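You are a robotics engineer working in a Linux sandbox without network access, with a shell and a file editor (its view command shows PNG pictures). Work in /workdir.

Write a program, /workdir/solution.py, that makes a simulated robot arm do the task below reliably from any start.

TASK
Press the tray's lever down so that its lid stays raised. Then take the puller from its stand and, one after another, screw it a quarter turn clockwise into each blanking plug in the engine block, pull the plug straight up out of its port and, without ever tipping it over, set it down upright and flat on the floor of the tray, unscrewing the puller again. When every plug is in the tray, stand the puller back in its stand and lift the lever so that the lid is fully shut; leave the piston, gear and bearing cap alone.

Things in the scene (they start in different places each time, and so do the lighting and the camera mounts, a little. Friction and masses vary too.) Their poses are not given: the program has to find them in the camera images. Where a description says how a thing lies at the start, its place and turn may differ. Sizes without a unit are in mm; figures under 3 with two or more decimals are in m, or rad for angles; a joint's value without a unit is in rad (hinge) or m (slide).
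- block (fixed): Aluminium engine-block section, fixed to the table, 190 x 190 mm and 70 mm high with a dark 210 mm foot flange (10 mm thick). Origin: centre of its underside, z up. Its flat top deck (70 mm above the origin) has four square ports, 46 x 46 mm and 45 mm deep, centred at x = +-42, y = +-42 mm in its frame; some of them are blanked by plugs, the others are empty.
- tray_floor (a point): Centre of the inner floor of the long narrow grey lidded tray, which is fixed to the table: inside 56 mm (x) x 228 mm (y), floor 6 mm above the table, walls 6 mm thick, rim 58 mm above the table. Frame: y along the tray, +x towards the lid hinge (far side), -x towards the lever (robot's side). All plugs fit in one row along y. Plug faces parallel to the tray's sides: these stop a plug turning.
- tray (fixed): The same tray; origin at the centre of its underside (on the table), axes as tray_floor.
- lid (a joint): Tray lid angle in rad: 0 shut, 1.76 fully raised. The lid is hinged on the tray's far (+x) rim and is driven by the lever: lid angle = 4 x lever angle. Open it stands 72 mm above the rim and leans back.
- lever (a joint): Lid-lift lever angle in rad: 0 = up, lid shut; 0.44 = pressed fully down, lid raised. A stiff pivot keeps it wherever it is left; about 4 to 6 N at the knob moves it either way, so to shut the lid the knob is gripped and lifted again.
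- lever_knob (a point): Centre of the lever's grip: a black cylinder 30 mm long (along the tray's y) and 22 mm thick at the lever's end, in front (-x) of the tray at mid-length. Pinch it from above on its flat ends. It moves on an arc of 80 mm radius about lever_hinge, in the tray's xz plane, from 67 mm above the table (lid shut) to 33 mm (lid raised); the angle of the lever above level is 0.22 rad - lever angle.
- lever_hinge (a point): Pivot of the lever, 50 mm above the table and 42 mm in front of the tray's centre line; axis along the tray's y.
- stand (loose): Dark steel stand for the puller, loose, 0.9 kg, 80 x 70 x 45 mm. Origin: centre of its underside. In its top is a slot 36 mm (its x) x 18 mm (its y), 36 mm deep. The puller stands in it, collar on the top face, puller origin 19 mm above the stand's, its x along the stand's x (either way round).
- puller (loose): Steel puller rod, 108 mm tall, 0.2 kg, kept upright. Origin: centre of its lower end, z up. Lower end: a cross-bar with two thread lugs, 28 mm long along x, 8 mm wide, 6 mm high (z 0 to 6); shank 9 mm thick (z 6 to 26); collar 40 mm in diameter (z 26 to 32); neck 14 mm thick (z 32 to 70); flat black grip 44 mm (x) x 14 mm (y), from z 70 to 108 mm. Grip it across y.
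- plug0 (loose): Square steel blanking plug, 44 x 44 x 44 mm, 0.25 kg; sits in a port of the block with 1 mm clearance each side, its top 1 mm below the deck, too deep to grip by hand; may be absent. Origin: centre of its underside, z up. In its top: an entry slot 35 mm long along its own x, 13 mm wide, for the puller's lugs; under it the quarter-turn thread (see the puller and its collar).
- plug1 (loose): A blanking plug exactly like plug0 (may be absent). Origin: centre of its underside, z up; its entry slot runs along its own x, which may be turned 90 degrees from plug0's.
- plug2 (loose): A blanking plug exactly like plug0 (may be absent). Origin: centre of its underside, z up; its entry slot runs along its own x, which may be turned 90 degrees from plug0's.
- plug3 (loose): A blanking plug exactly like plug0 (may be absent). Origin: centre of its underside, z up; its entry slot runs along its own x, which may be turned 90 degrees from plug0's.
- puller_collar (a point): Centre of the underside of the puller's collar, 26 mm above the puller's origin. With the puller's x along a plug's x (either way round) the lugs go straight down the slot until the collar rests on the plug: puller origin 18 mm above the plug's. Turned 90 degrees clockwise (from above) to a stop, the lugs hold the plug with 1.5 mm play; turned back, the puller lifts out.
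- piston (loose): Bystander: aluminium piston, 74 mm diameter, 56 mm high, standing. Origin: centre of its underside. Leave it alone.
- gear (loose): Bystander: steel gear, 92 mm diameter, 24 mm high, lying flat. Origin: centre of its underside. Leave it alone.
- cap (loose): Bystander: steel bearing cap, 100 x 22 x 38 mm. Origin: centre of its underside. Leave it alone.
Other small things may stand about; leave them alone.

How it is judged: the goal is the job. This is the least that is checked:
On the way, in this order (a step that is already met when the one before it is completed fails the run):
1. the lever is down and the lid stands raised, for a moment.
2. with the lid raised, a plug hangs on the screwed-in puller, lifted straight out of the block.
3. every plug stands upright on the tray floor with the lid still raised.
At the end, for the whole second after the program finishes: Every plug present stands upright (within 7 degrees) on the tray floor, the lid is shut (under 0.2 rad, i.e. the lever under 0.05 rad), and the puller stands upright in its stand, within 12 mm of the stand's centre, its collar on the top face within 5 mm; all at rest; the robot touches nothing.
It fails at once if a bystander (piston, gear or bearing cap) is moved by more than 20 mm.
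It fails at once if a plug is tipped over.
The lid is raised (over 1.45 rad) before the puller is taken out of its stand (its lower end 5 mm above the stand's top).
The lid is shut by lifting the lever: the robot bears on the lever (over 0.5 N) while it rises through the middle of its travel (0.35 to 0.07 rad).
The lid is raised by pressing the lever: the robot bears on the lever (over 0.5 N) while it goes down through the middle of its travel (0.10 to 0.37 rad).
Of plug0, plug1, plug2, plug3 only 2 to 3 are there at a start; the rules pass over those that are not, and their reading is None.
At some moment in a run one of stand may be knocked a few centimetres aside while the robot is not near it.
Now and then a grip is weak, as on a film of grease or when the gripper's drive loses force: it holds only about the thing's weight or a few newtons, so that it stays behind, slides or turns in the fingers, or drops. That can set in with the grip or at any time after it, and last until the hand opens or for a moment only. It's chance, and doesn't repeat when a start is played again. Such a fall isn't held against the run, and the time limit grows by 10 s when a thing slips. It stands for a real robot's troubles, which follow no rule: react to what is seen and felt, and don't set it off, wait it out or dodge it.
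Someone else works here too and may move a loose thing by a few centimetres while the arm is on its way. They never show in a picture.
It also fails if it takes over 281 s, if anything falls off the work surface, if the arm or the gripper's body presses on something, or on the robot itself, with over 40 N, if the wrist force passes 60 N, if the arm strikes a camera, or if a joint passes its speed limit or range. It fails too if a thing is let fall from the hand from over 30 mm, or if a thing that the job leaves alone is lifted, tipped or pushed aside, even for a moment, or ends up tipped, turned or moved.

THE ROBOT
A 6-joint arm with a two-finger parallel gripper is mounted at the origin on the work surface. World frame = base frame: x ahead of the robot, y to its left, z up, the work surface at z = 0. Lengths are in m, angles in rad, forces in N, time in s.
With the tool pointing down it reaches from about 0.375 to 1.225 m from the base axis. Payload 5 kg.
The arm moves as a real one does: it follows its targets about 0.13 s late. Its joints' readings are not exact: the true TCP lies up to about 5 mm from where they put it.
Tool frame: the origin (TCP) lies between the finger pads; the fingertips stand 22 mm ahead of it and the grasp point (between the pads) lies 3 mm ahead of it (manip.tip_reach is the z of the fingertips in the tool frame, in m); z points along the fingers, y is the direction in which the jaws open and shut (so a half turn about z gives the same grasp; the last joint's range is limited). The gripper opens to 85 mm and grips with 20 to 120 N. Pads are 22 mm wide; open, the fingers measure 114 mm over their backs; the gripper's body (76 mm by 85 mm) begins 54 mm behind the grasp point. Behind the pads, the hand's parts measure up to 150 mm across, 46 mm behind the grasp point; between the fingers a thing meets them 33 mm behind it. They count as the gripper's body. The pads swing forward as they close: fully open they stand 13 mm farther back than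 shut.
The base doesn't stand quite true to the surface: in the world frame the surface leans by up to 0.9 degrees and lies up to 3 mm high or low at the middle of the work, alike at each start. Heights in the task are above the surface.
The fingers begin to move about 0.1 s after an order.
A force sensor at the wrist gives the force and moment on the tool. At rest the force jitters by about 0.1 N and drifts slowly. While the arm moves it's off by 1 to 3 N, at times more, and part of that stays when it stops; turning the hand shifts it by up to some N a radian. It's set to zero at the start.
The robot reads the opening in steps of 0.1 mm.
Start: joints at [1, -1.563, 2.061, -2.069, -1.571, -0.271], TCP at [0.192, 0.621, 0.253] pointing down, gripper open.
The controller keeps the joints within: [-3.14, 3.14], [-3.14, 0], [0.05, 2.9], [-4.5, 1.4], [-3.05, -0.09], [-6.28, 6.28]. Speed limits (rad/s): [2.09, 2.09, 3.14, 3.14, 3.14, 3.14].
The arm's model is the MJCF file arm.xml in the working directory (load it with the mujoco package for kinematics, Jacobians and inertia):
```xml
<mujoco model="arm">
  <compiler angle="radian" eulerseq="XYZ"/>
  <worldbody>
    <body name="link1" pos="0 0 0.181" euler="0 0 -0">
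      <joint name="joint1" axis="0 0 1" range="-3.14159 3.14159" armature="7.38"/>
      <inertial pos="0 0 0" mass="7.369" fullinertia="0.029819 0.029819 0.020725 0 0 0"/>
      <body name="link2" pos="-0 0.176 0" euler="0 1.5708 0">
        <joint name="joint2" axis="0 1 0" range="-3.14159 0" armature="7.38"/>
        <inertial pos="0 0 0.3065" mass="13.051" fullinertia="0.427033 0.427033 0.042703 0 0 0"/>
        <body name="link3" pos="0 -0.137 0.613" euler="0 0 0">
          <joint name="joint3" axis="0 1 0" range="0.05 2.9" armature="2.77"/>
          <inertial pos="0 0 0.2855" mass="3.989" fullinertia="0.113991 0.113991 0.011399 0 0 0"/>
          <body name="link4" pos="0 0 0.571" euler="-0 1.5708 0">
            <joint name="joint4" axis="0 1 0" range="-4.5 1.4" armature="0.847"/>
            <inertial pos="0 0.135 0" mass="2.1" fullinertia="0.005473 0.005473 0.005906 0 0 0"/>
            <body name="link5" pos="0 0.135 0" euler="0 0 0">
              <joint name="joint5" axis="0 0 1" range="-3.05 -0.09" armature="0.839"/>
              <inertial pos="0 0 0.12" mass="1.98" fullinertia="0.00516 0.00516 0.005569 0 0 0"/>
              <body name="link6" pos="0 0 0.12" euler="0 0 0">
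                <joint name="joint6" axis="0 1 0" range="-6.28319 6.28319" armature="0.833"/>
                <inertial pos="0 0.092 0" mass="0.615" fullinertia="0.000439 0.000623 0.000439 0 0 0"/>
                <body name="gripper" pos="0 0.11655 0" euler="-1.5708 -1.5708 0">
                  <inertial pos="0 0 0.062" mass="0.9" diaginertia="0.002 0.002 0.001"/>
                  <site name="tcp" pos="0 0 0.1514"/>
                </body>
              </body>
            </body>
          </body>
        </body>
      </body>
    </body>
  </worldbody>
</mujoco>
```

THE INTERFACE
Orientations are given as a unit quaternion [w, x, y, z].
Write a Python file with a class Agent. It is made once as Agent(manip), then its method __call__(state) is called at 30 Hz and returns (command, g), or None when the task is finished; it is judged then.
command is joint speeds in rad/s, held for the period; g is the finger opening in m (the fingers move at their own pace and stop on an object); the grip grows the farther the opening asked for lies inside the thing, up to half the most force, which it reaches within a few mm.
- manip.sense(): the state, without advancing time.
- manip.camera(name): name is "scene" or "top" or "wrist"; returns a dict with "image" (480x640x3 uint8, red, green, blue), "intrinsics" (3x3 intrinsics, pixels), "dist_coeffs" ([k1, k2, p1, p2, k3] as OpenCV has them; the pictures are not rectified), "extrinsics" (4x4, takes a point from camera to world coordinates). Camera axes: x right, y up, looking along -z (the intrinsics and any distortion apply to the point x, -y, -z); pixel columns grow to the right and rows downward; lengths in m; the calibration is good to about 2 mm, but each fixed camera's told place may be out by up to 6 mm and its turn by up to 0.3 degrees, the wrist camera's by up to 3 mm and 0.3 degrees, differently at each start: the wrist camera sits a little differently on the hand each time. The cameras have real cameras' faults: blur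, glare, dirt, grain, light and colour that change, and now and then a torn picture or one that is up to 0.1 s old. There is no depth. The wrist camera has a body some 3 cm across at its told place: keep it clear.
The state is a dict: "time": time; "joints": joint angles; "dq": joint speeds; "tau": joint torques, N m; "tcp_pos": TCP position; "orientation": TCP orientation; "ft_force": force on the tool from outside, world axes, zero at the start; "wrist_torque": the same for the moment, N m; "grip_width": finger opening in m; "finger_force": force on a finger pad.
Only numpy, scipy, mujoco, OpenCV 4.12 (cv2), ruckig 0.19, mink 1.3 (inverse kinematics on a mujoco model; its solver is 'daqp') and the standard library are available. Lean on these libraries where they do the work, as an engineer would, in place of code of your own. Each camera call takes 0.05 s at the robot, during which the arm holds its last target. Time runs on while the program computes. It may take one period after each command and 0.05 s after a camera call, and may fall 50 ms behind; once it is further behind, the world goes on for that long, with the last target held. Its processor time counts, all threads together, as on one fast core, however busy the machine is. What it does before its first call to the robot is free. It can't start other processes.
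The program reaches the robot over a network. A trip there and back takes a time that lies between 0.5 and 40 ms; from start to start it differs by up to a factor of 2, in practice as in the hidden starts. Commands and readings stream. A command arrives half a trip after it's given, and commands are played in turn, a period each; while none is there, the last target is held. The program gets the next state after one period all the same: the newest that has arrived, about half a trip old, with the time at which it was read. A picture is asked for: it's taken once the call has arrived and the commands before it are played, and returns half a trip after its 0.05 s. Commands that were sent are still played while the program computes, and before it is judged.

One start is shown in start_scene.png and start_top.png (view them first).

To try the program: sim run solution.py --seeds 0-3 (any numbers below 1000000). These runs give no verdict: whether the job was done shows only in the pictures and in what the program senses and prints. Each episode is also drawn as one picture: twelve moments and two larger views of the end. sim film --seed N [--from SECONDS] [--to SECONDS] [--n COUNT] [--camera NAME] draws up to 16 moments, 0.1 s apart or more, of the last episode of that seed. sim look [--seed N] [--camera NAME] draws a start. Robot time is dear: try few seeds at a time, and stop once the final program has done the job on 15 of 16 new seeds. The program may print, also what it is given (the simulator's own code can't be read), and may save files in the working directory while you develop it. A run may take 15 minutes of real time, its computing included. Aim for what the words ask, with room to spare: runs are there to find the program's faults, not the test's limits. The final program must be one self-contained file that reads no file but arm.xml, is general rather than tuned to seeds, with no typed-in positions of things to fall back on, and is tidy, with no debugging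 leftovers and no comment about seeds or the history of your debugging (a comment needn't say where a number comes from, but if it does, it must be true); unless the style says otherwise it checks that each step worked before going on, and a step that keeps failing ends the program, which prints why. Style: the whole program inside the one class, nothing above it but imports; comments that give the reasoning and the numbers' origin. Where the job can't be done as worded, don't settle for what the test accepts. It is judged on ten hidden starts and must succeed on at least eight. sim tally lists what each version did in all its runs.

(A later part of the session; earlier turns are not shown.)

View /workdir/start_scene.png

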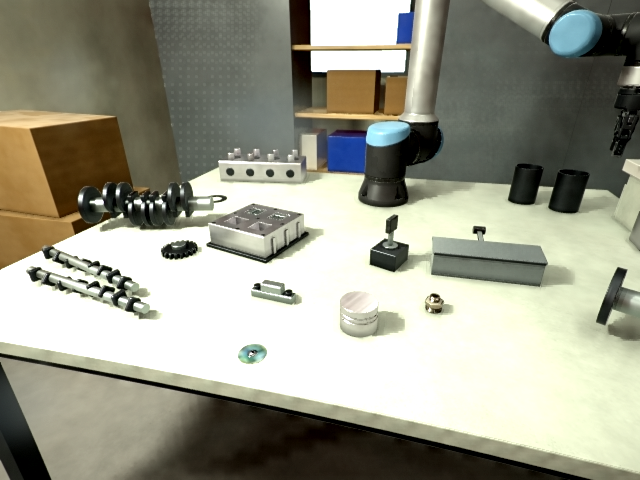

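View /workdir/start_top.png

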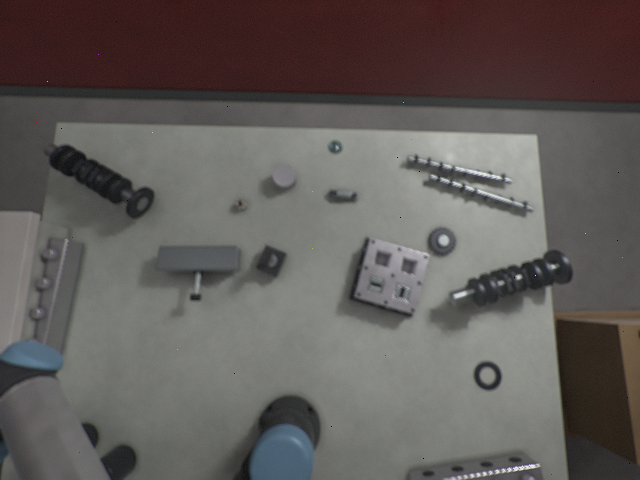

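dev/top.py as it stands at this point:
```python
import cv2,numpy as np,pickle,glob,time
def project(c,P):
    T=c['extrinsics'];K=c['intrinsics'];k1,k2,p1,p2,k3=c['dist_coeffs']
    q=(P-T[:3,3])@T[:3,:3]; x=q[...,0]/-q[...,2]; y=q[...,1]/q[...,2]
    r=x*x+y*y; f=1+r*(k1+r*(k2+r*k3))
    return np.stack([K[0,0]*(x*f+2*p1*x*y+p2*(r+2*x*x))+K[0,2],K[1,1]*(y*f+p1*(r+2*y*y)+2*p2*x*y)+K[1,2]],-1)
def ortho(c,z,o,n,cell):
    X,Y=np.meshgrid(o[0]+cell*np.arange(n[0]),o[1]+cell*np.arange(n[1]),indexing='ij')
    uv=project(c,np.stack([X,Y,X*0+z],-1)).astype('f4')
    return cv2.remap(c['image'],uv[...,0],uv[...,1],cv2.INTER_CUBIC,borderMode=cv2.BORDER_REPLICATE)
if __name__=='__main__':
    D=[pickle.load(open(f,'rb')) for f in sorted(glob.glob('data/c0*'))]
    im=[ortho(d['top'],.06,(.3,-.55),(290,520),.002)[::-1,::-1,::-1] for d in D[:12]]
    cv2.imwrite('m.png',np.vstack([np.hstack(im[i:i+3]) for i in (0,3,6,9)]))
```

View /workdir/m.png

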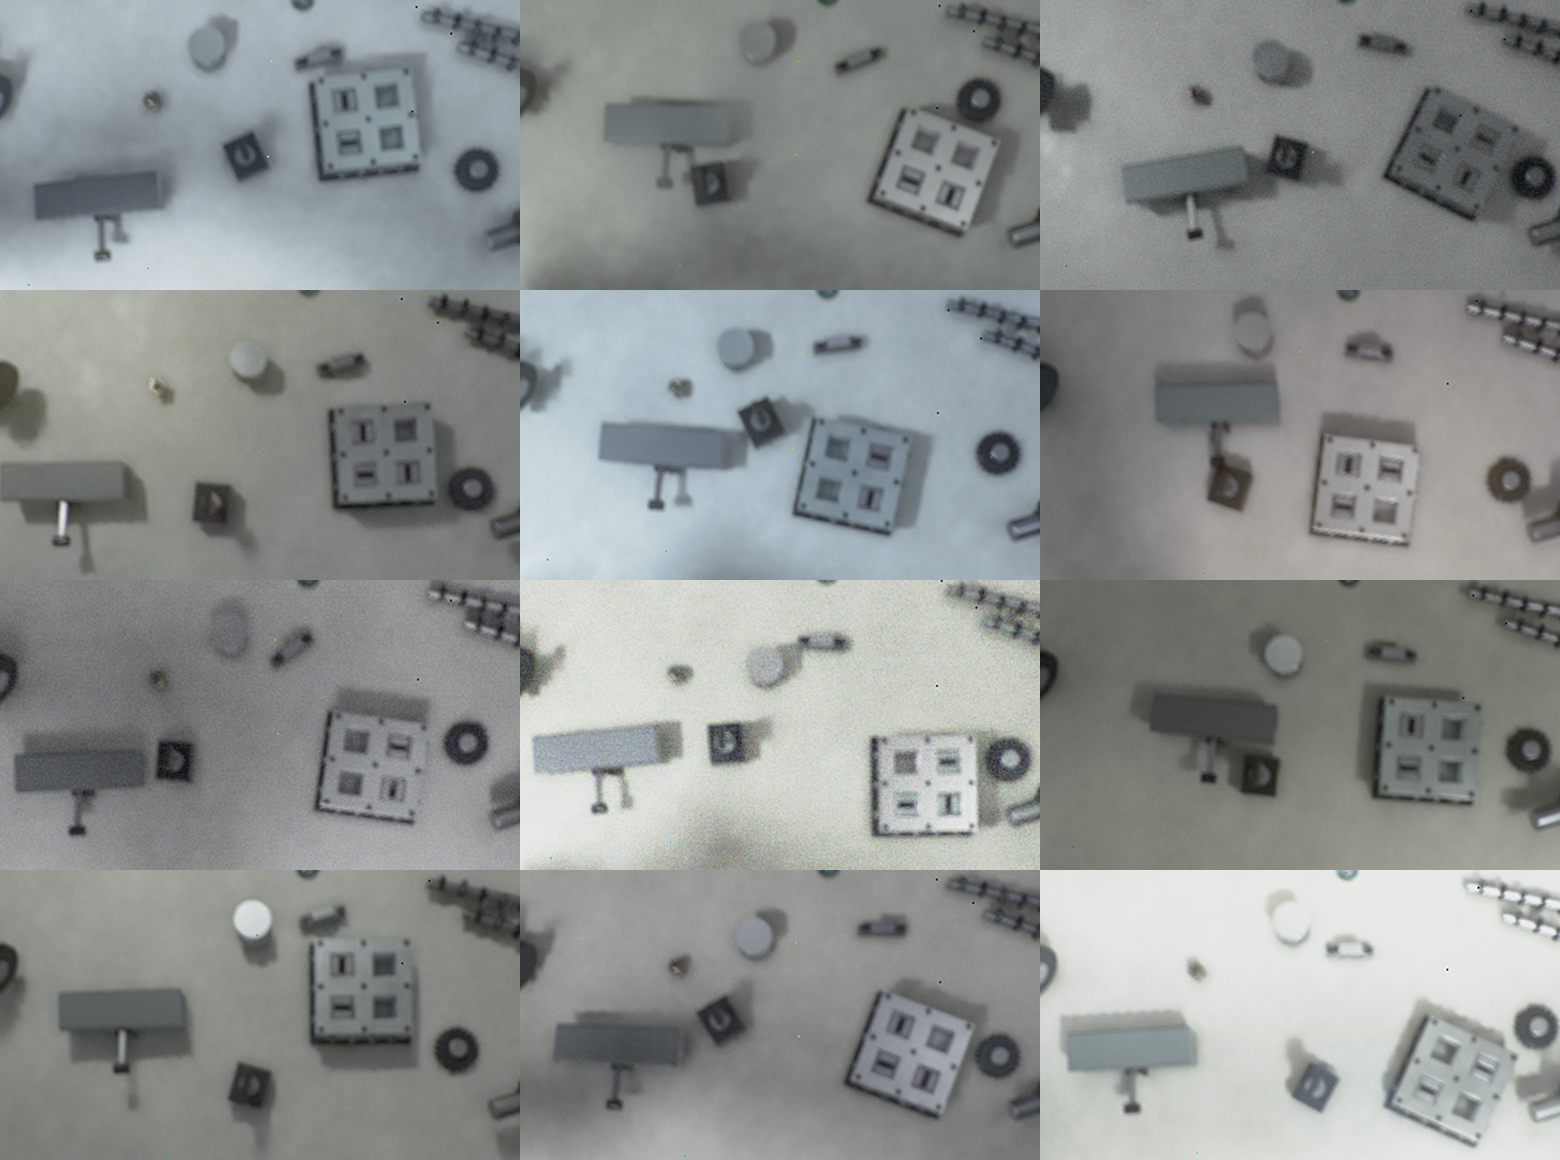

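```bash
cd /workdir; cat > dev/base.py <<'E'
import cv2, mujoco, numpy as np, ruckig
from scipy.spatial.transform import Rotation
class Base:
    DT=1/30
    def __init__(self,manip):
        cv2.setNumThreads(1)
        self.manip=manip
        self.model=mujoco.MjModel.from_xml_path('arm.xml'); self.data=mujoco.MjData(self.model)
        self.q=None; self.opening=.085
        self.job=self.run()
    def __call__(self,state):
        self.state=state
        if self.q is None:
            self.q=np.array(state['joints']); p,R=self.fk(self.q)
            self.pose=np.r_[p,np.arctan2(R[1,0],R[0,0]),0]
        return next(self.job,None)
    def fk(self,q):
        self.data.qpos[:]=q; mujoco.mj_kinematics(self.model,self.data)
        return self.data.site_xpos[0].copy(),self.data.site_xmat[0].reshape(3,3).copy()
    def step(self,pose):
        R=Rotation.from_euler('ZYX',[pose[3],pose[4],np.pi]).as_matrix()
        q=self.q.copy(); J=np.zeros((6,6))
        for _ in range(2):
            p,Rq=self.fk(q); mujoco.mj_comPos(self.model,self.data)
            mujoco.mj_jacSite(self.model,self.data,J[:3],J[3:],0)
            q+=np.linalg.solve(J,np.r_[pose[:3]-p,Rotation.from_matrix(R@Rq.T).as_rotvec()])
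        v=(q-self.q)/self.DT; self.q=q; self.pose=np.array(pose,float)
        return v,self.opening
    def wait(self,t):
        for _ in range(round(t/self.DT)): yield self.step(self.pose)
    def move(self,goal,v=.35,w=1.6):
        i=ruckig.InputParameter(5); i.current_position=list(self.pose); i.target_position=list(goal)
        i.max_velocity=[v]*3+[w]*2; i.max_acceleration=[1.]*3+[4.]*2; i.max_jerk=[6.]*3+[25.]*2
        i.synchronization=ruckig.Synchronization.Phase
        t=ruckig.Trajectory(5); ruckig.Ruckig(5).calculate(i,t)
        for k in range(1,int(t.duration/self.DT)+2): yield self.step(np.array(t.at_time(min(k*self.DT,t.duration))[0]))
    @staticmethod
    def project(c,P):
        T=c['extrinsics'];K=c['intrinsics'];k1,k2,p1,p2,k3=c['dist_coeffs']
        q=(P-T[:3,3])@T[:3,:3]; x=q[...,0]/-q[...,2]; y=q[...,1]/q[...,2]
        r=x*x+y*y; f=1+r*(k1+r*(k2+r*k3))
        return np.stack([K[0,0]*(x*f+2*p1*x*y+p2*(r+2*x*x))+K[0,2],K[1,1]*(y*f+p1*(r+2*y*y)+2*p2*x*y)+K[1,2]],-1)
    @staticmethod
    def rect(a,b,c=(0,0),n=.003):
        out=[]
        for ax in (0,1):
            h=(a/2,b/2); t=np.arange(-h[1-ax]+n/2,h[1-ax],n)
            for s in (-1,1):
                r=np.zeros((len(t),4)); r[:,ax]=s*h[ax]; r[:,1-ax]=t; r[:,2+ax]=s; r[:,:2]+=c; out.append(r)
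        return np.vstack(out)
    def search(self,c,pts,z,centre,half,cell,yaws,signed=False,n=3):
        k=int(np.hypot(*pts[:,:2].T).max()/cell)+2
        g=[centre[i]+cell*np.arange(-int(half[i]/cell)-k,int(half[i]/cell)+k+1) for i in (0,1)]
        X,Y=np.meshgrid(*g,indexing='ij')
        uv=self.project(c,np.stack([X,Y,X*0+z],-1)).astype('f4')
        im=np.log(cv2.medianBlur(c['image'],3).astype('f4').mean(2)+10)
        o=cv2.GaussianBlur(cv2.remap(im,uv[...,0],uv[...,1],cv2.INTER_LINEAR,borderMode=cv2.BORDER_REPLICATE),(0,0),.8)
        gx,gy=np.gradient(o); G=gx+1j*gy; m=abs(G)+1e-6
        F=(G/m)**(1 if signed else 2)*m*m/(m*m+(.05 if signed else .02)**2)
        F=np.dstack([F.real,F.imag]).astype('f4')
        best=None
        for yaw in yaws:
            e=np.exp(1j*yaw); p=(pts[:,0]+1j*pts[:,1])*e/cell; nn=((pts[:,2]+1j*pts[:,3])*e)**(1 if signed else 2)
            T=np.zeros((2*k+1,2*k+1),complex); np.add.at(T,(np.rint(p.real).astype(int)+k,np.rint(p.imag).astype(int)+k),nn/len(nn))
            S=cv2.matchTemplate(F,np.dstack([T.real,T.imag]).astype('f4'),cv2.TM_CCORR)
            if best is None: best=S; arg=np.full(S.shape,yaw)
            else: arg[S>best]=yaw; best=np.maximum(best,S)
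        out=[]
        for _ in range(n):
            i,j=np.unravel_index(best.argmax(),best.shape); out.append((g[0][i+k],g[1][j+k],arg[i,j],best[i,j]))
            r=int(.04/cell); best[max(i-r,0):i+r,max(j-r,0):j+r]=-1
        return np.array(out)
    def coarse(self,c):
        R=self.rect; a=((.65,0),(.33,.6),.003)
        B=self.search(c,np.vstack([R(.19,.19)]+[R(.046,.046,(x,y)) for x in(-.042,.042) for y in (-.042,.042)]),.07,*a,np.radians(np.arange(-45,45,3)))
        T=self.search(c,np.vstack([R(.072,.244),R(.022,.03,(-.12,0)),R(.06,.012,(-.08,0))]),.06,*a,np.radians(np.arange(-45,45,2)))
        S=self.search(c,R(.08,.07),.04,*a,np.radians(np.arange(-90,90,6)),True)
        return B,T,S
E
cat > dev/t1.py <<'E'
import sys,pickle,glob,time; sys.path.insert(0,'dev')
from base import *
np.set_printoptions(precision=3,suppress=True,linewidth=200)
b=Base.__new__(Base); cv2.setNumThreads(1)
for f in sorted(glob.glob('data/c0*')):
    t=time.time(); B,T,S=b.coarse(pickle.load(open(f,'rb'))['top']); print(B[0],B[1,3].round(2),T[0],T[1,3].round(2),S[0],S[1],round(time.time()-t,2))
E
python dev/t1.py
```

```text
[ 0.638 -0.246  0.105  0.754] 0.35 [0.488 0.297 0.122 0.715] 0.45 [0.569 0.    0.419 0.865] [ 0.542 -0.471 -1.047  0.709] 4.42
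[ 0.542 -0.345 -0.367  0.835] 0.41 [ 0.629  0.195 -0.017  0.458] 0.33 [0.512 0.114 0.209 0.79 ] [ 0.683 -0.435 -0.524  0.669] 4.43
[ 0.578 -0.342 -0.471  0.675] 0.32 [0.533 0.198 0.157 0.735] 0.4 [ 0.566 -0.003 -0.209  0.862] [ 0.527 -0.504 -1.571  0.763] 4.24
[ 0.554 -0.282  0.052  0.745] 0.34 [0.497 0.366 0.017 0.742] 0.4 [ 0.452  0.069 -0.105  0.789] [ 0.482 -0.459 -1.571  0.632] 4.41
[ 0.509 -0.177 -0.209  0.722] 0.35 [ 0.569  0.207 -0.052  0.659] 0.45 [0.617 0.006 0.419 0.857] [ 0.554 -0.474  0.209  0.776] 4.39
[ 0.482 -0.165 -0.105  0.724] 0.36 [0.65  0.138 0.017 0.446] 0.39 [ 0.488  0.114 -0.314  0.824] [ 0.5   -0.456  0.     0.687] 4.44
[ 0.506 -0.258 -0.105  0.666] 0.38 [0.5   0.339 0.052 0.577] 0.4 [ 0.518  0.144 -0.105  0.891] [ 0.554 -0.45  -1.571  0.755] 4.35
[ 0.47  -0.324  0.     0.739] 0.37 [0.542 0.342 0.122 0.642] 0.51 [0.554 0.078 0.105 0.859] [ 0.746  0.6   -0.419  0.653] 4.23
[ 0.542 -0.291 -0.105  0.687] 0.33 [ 0.605  0.141 -0.087  0.538] 0.38 [ 0.491  0.051 -0.105  0.863] [ 0.542 -0.495 -1.571  0.733] 4.19
[ 0.644 -0.237  0.     0.737] 0.4 [0.602 0.249 0.052 0.749] 0.55 [ 0.449 -0.009 -0.314  0.856] [ 0.521 -0.429  0.524  0.786] 4.25
[ 0.515 -0.297 -0.367  0.826] 0.45 [ 0.533  0.294 -0.052  0.589] 0.36 [0.581 0.09  0.524 0.841] [ 0.737  0.597 -0.419  0.705] 4.39
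[ 0.458 -0.339 -0.419  0.621] 0.3 [0.518 0.312 0.052 0.482] 0.37 [ 0.446 -0.063 -0.524  0.782] [ 0.569 -0.51   1.047  0.714] 4.3
[ 0.572 -0.327 -0.314  0.652] 0.33 [0.584 0.375 0.192 0.64 ] 0.42 [ 0.485 -0.063 -0.628  0.807] [ 0.587 -0.51  -1.361  0.704] 4.23
[ 0.539 -0.129  0.052  0.535] 0.29 [0.602 0.273 0.157 0.587] 0.46 [0.428 0.144 0.209 0.863] [ 0.425 -0.597  0.314  0.724] 4.58
```

```bash
cd /workdir; cat dev/base.py > dev/c2.py; cat >> dev/c2.py <<'E'
import pickle,time
class Agent(Base):
    def run(self):
        top=self.manip.camera('top'); B,T,S=self.coarse(top); V=[]
        yield from self.wait(.1)
        def look(name,o,z,yaw,h):
            # aim the optical axis near the object
            d=(h+.12-z)*.342-.084-.02
            yield from self.move([o[0]+d*np.cos(yaw),o[1]+d*np.sin(yaw),h,yaw,0])
            yield from self.wait(.5)
            c=self.manip.camera('wrist'); c['st']=self.manip.sense(); c['name']=name; c['pose']=self.pose.copy(); c['q']=self.q.copy(); V.append(c)
            print(name,np.round((c['st']['tcp_pos']-self.pose[:3])*1e3,2),np.round(c['st']['ft_force'],2),np.round(c['st']['wrist_torque'],3))
        yield from look('tray',T[0],.06,T[0,2],.22)
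        yield from look('tray',T[0]+[-.08,0,0,0],.06,T[0,2],.17)
        yield from look('stand',S[0],.05,S[0,2],.17)
        yield from look('stand',S[0],.05,S[0,2]+1.57,.17)
        for a in (1.57,0,-1.57): yield from look('block',B[0],.07,B[0,2]+a,.18)
        yield from look('block',B[0],.07,B[0,2]-1.57,.12)
        n='data/c2_%d.pkl'%(time.time()*1000); print(n)
        pickle.dump(dict(V=V,B=B,T=T,S=S,top=top),open(n,'wb'))
E
time sim run dev/c2.py --seeds 2-5; python -c "
import cv2,numpy as np,pickle,glob
for k,f in enumerate(sorted(glob.glob('data/c2*'))):
    V=pickle.load(open(f,'rb'))['V']; im=[v['image'][...,::-1] for v in V]
    cv2.imwrite(f'm{k}.png',np.vstack([np.hstack([im[j] for j in i]) for i in ((0,1,2),(3,5,7))]))"
```

View /workdir/m0.png

View /workdir/m1.png

View /workdir/m2.png

View /workdir/m3.png

```text
seed 2: ran (19.13 s, 2.74 s of it while the program computed)
  peaks (forces smoothed over 0.04 s; joint_speed as a share of its limit): {'wrist_N': 1.86, 'joint_speed': 0.52}
  printed:
    tray [ 0.   -0.02  0.01] [-0.17 -0.2  -0.01] [-0.003 -0.016 -0.   ]
    tray [ 0.02 -0.01  0.02] [-0.09 -0.21 -0.04] [ 0.003 -0.015 -0.001]
    stand [ 0.01 -0.02  0.01] [-0.31 -0.   -0.06] [-0.005 -0.016 -0.002]
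    stand [ 0.03 -0.04  0.03] [-0.12  0.04 -0.03] [-0.008 -0.023  0.003]
    block [-0.   -0.03  0.03] [ 0.08 -0.02  0.08] [-0.022 -0.017 -0.   ]
    block [-0.01 -0.01  0.01] [-0.18 -0.27 -0.11] [-0.017 -0.028  0.012]
    block [ 0.01 -0.03  0.03] [-0.44  0.12  0.12] [-0.014 -0.03   0.007]
    block [-0.   -0.02  0.01] [-0.35  0.07  0.08] [-0.012 -0.022  0.002]
    data/c2_1799219058914.pkl
seed 3: ran (19.46 s, 3.1 s of it while the program computed)
  peaks (forces smoothed over 0.04 s; joint_speed as a share of its limit): {'wrist_N': 1.96, 'joint_speed': 0.53}
  printed:
    tray [ 0.01 -0.01  0.01] [-0.24 -0.17 -0.08] [ 0.003 -0.002 -0.001]
    tray [-0.   -0.01  0.  ] [ 0.13 -0.14 -0.04] [-0.001 -0.003 -0.006]
    stand [ 0.01 -0.04 -0.  ] [ 0.03 -0.24 -0.18] [-0.015 -0.014  0.006]
    stand [ 0.01 -0.    0.02] [-0.17  0.08 -0.18] [-0.008 -0.014 -0.001]
    block [-0.02 -0.02  0.01] [-0.05  0.05 -0.15] [-0.012 -0.018  0.001]
    block [-0.02  0.01  0.  ] [ 0.08 -0.27 -0.15] [-0.01  -0.016 -0.006]
    block [-0.01 -0.02  0.04] [-0.3  -0.46 -0.17] [-0.013 -0.012 -0.004]
    block [-0.01 -0.03  0.  ] [-0.2  -0.34 -0.04] [-0.015 -0.011 -0.002]
    data/c2_1799219058900.pkl
seed 4: ran (19.07 s, 2.98 s of it while the program computed)
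  peaks (forces smoothed over 0.04 s; joint_speed as a share of its limit): {'wrist_N': 2.0, 'joint_speed': 0.53}
  printed:
    tray [ 0.01 -0.02  0.02] [0.11 0.71 0.15] [ 0.014 -0.014 -0.009]
    tray [0.03 0.01 0.03] [0.2  0.52 0.1 ] [ 0.013 -0.016 -0.006]
    stand [0.01 0.   0.01] [0.36 0.76 0.03] [ 0.021 -0.028 -0.008]
    stand [ 0.   -0.01  0.02] [0.04 0.29 0.02] [ 0.009 -0.012  0.003]
    block [ 0.   -0.01 -0.  ] [ 0.18  0.06 -0.1 ] [-0.008 -0.017 -0.001]
    block [-0.   -0.01  0.01] [0.29 0.52 0.05] [ 0.006 -0.025 -0.002]
    block [ 0.01 -0.    0.01] [0.4  0.41 0.01] [ 0.003 -0.03  -0.01 ]
    block [ 0.03 -0.03  0.02] [0.83 0.59 0.15] [ 0.008 -0.039 -0.007]
    data/c2_1799219060546.pkl
seed 5: ran (18.72 s, 2.73 s of it while the program computed)
  peaks (forces smoothed over 0.04 s; joint_speed as a share of its limit): {'wrist_N': 1.96, 'joint_speed': 0.53}
  printed:
    tray [-0.02  0.01 -0.01] [ 0.4  -0.19  0.06] [-0.002 -0.038 -0.017]
    tray [-0.01 -0.   -0.01] [ 0.62 -0.22 -0.01] [-0.015 -0.052 -0.014]
    stand [-0.   -0.03 -0.  ] [ 0.19  0.05 -0.05] [-0.007 -0.038 -0.004]
    stand [-0.01 -0.01 -0.01] [-0.11 -0.16 -0.01] [-0.018 -0.009  0.006]
    block [-0.02 -0.01 -0.01] [0.12 0.05 0.06] [-0.007 -0.03   0.002]
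    block [-0.   -0.01  0.  ] [ 0.53 -0.38 -0.13] [-0.038 -0.048 -0.004]
    block [ 0.01 -0.01  0.01] [ 0.21 -0.81  0.04] [-0.058 -0.025 -0.032]
    block [-0.01 -0.02  0.01] [ 0.22 -0.74  0.2 ] [-0.051 -0.034 -0.032]
    data/c2_1799219058898.pkl
seed 2 drawn, picture: /workdir/pics/film_18_2.png
seed 3 drawn, picture: /workdir/pics/film_18_3.png
seed 4 drawn, picture: /workdir/pics/film_18_4.png
seed 5 drawn, picture: /workdir/pics/film_18_5.png
4 run

real	0m40.241s
user	0m0.036s
sys	0m0.008s
```

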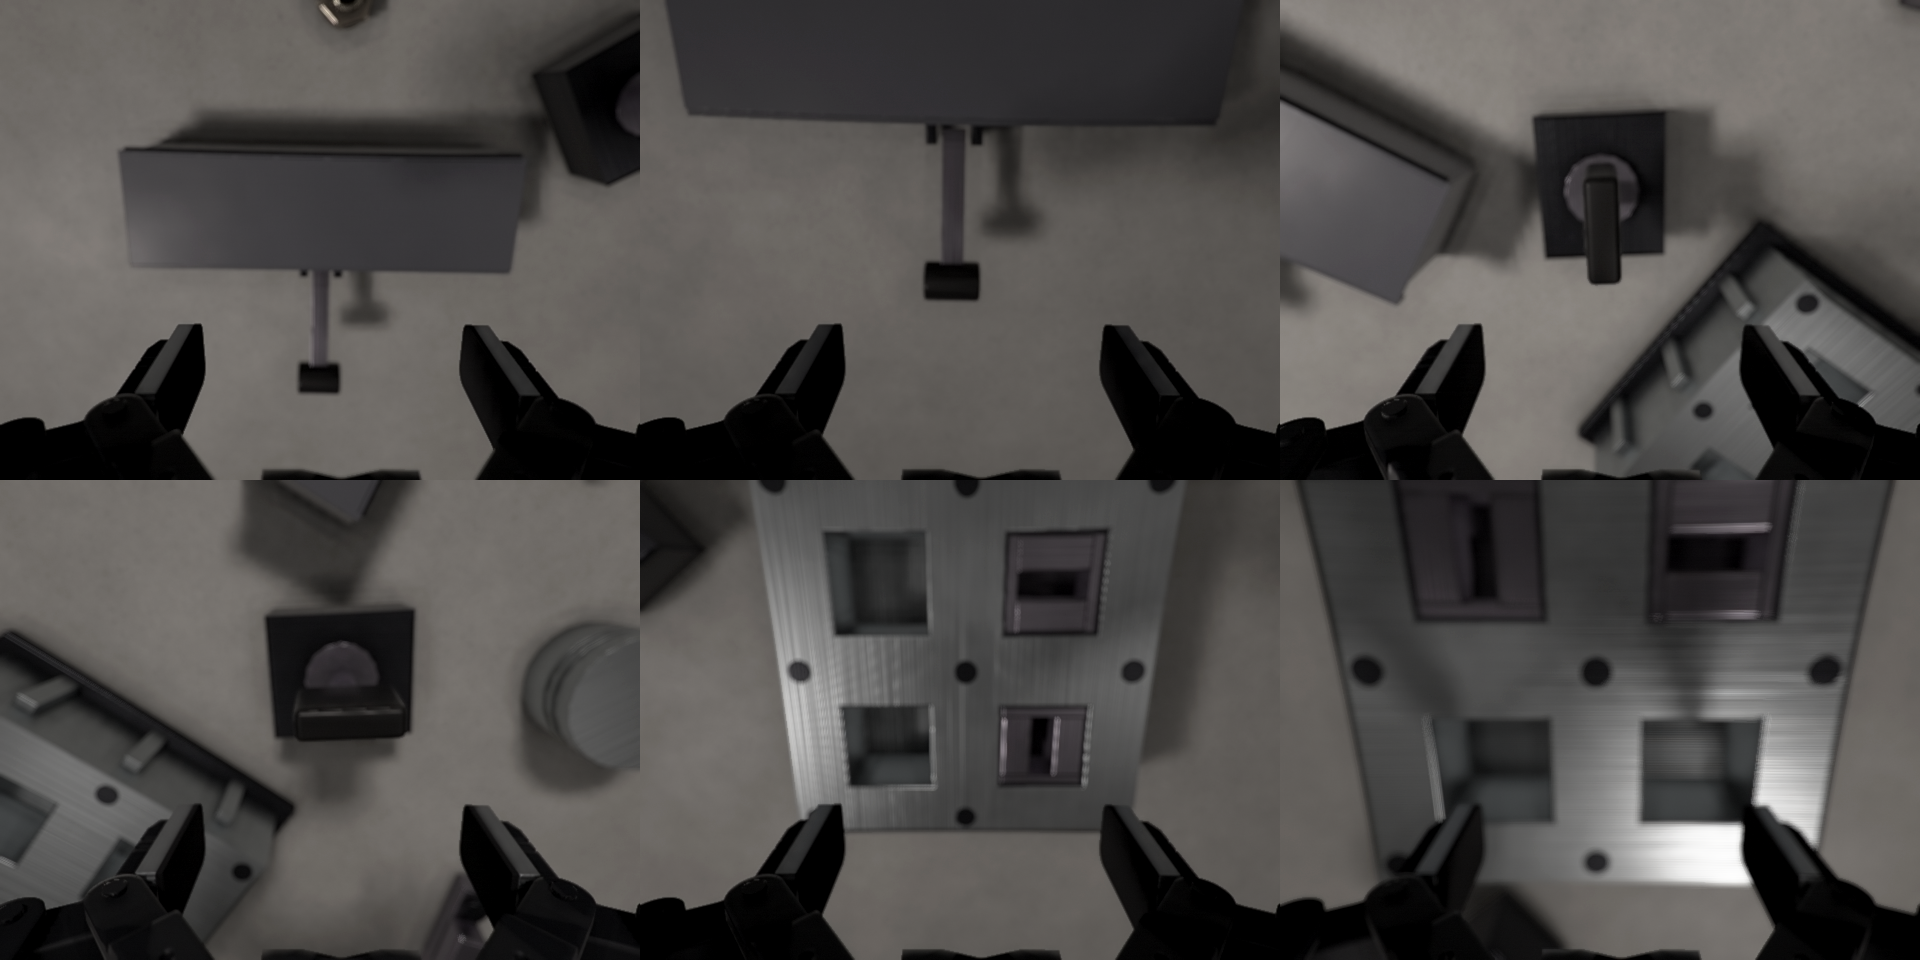

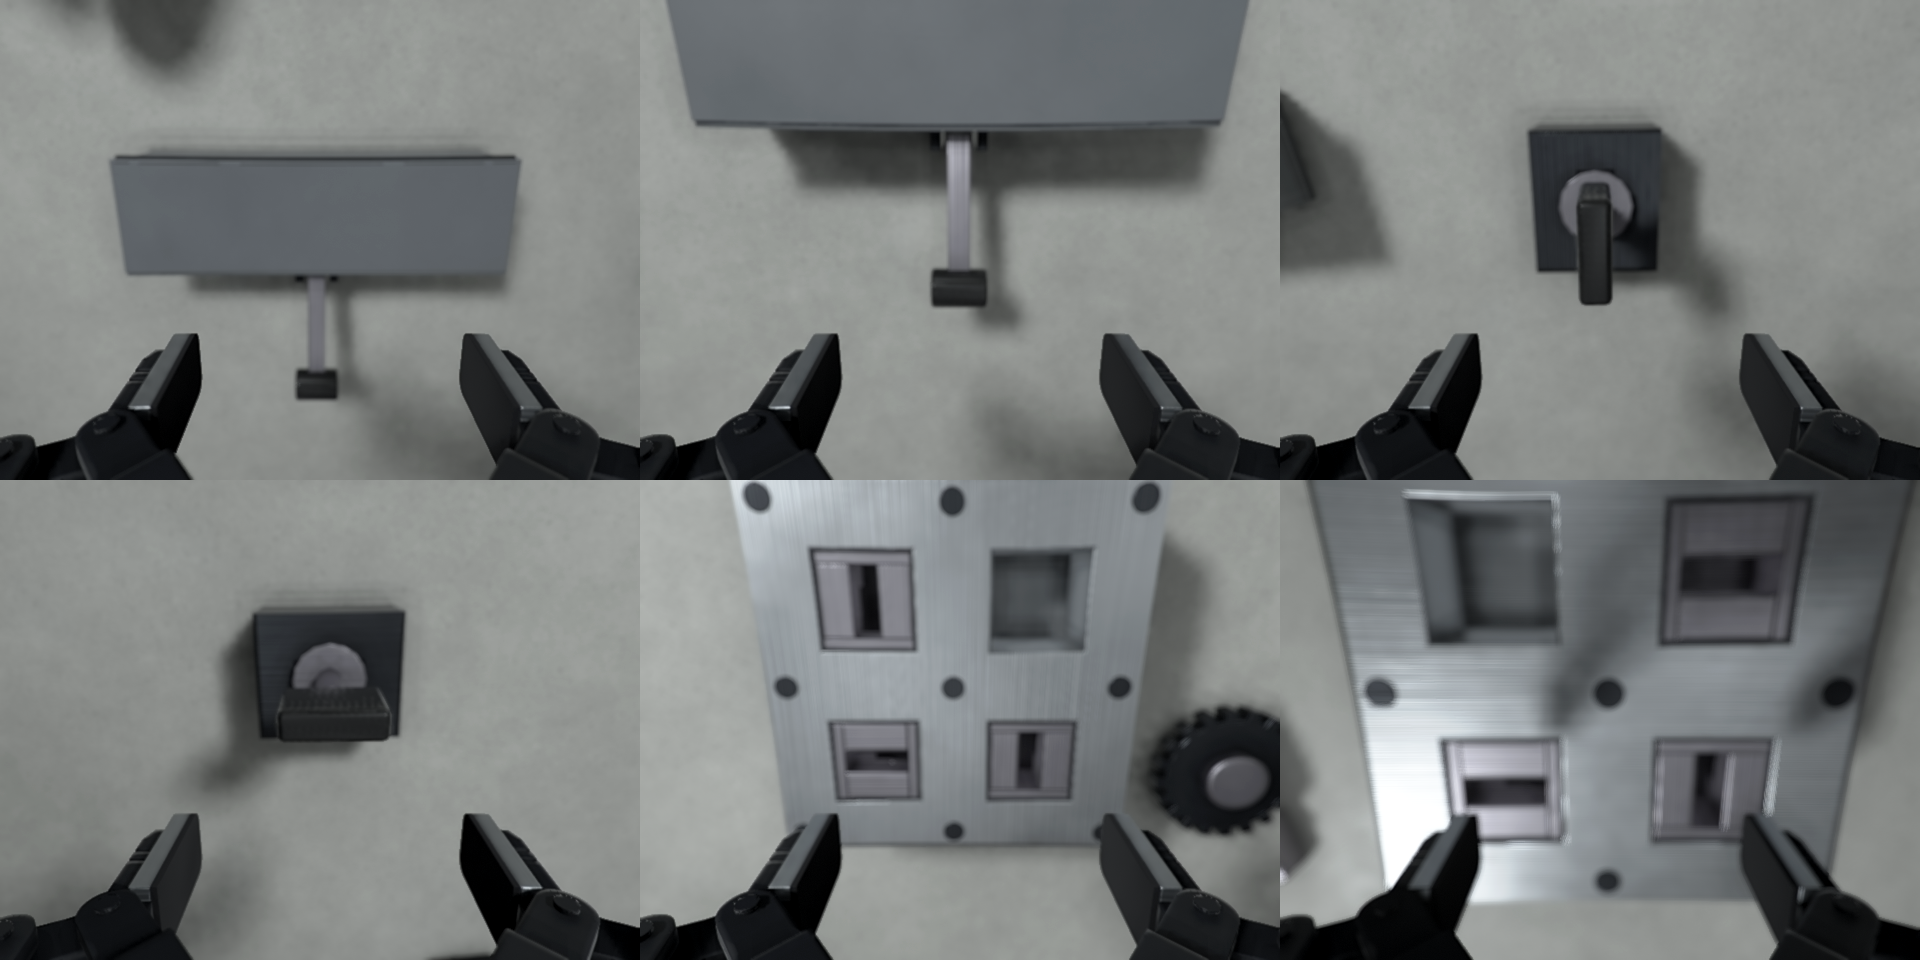

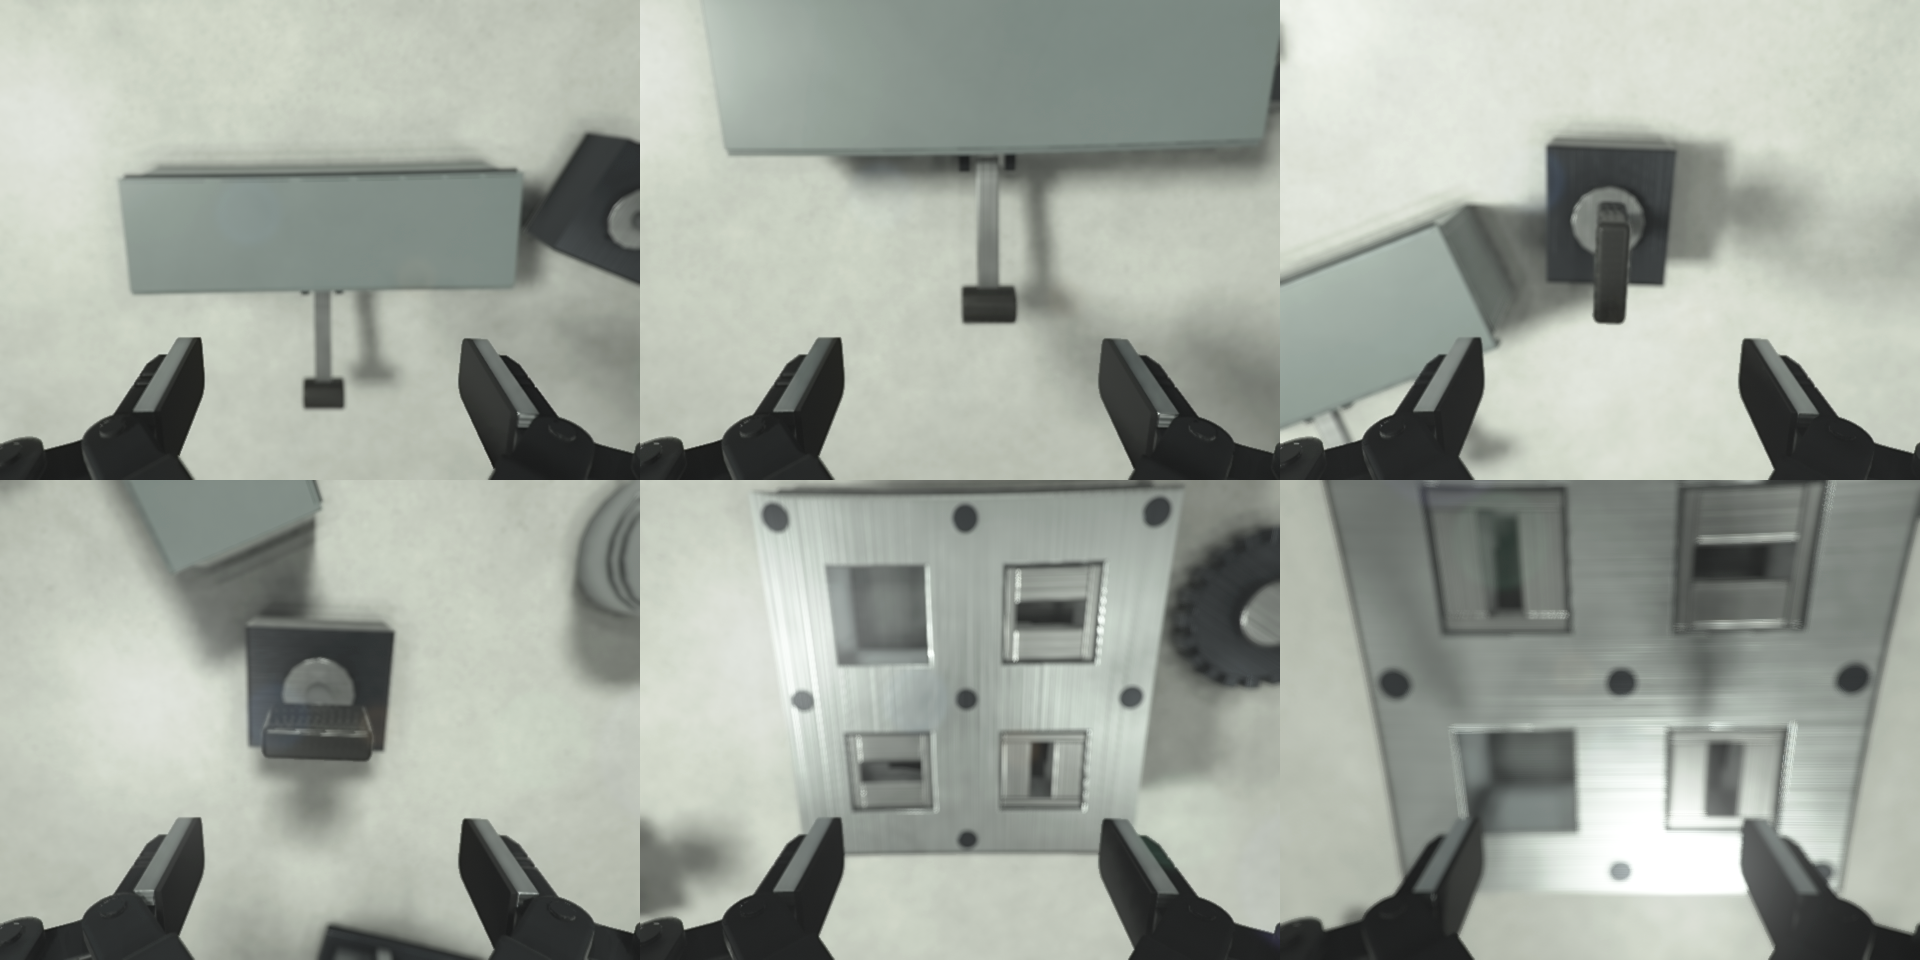

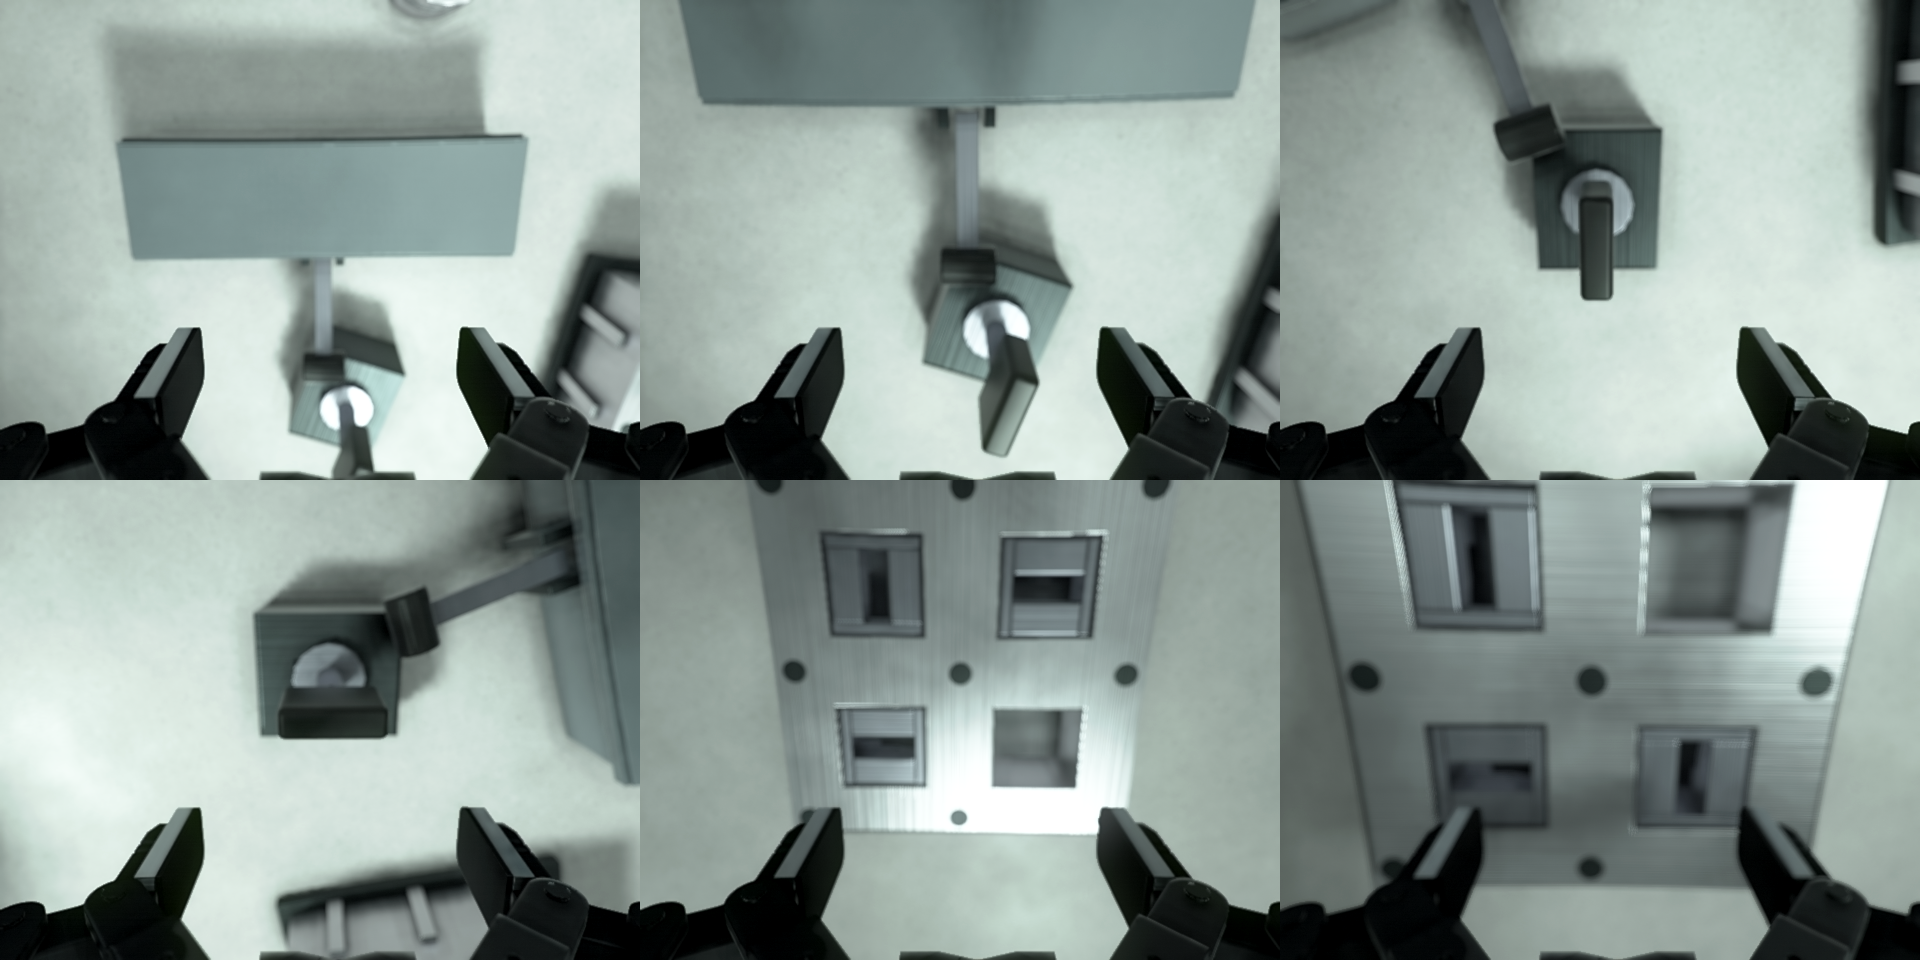

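```bash
cd /workdir; cat > dev/o.py <<'E'
import sys,pickle,glob; sys.path.insert(0,'dev')
from top import *
D=[pickle.load(open(f,'rb')) for f in sorted(glob.glob('data/c2*'))]
def loc(c,pose,z,half,cell):
    g=np.arange(-half[0],half[0],cell);h=np.arange(-half[1],half[1],cell);X,Y=np.meshgrid(g,h,indexing='ij');e=(X+1j*Y)*np.exp(1j*pose[2])
    uv=project(c,np.stack([e.real+pose[0],e.imag+pose[1],X*0+z],-1)).astype('f4')
    return cv2.remap(c['image'],uv[...,0],uv[...,1],cv2.INTER_CUBIC)[::-1,::-1,::-1]
a=np.hstack([loc(d['V'][0],d['T'][0],.062,(.15,.15),.0004) for d in D[1:3]])
b=np.hstack([loc(d['V'][5],d['B'][0],.07,(.15,.15),.0004) for d in D[1:3]])
cv2.imwrite('m.png',np.vstack([a,b]))
E
python dev/o.py
```

View /workdir/m.png

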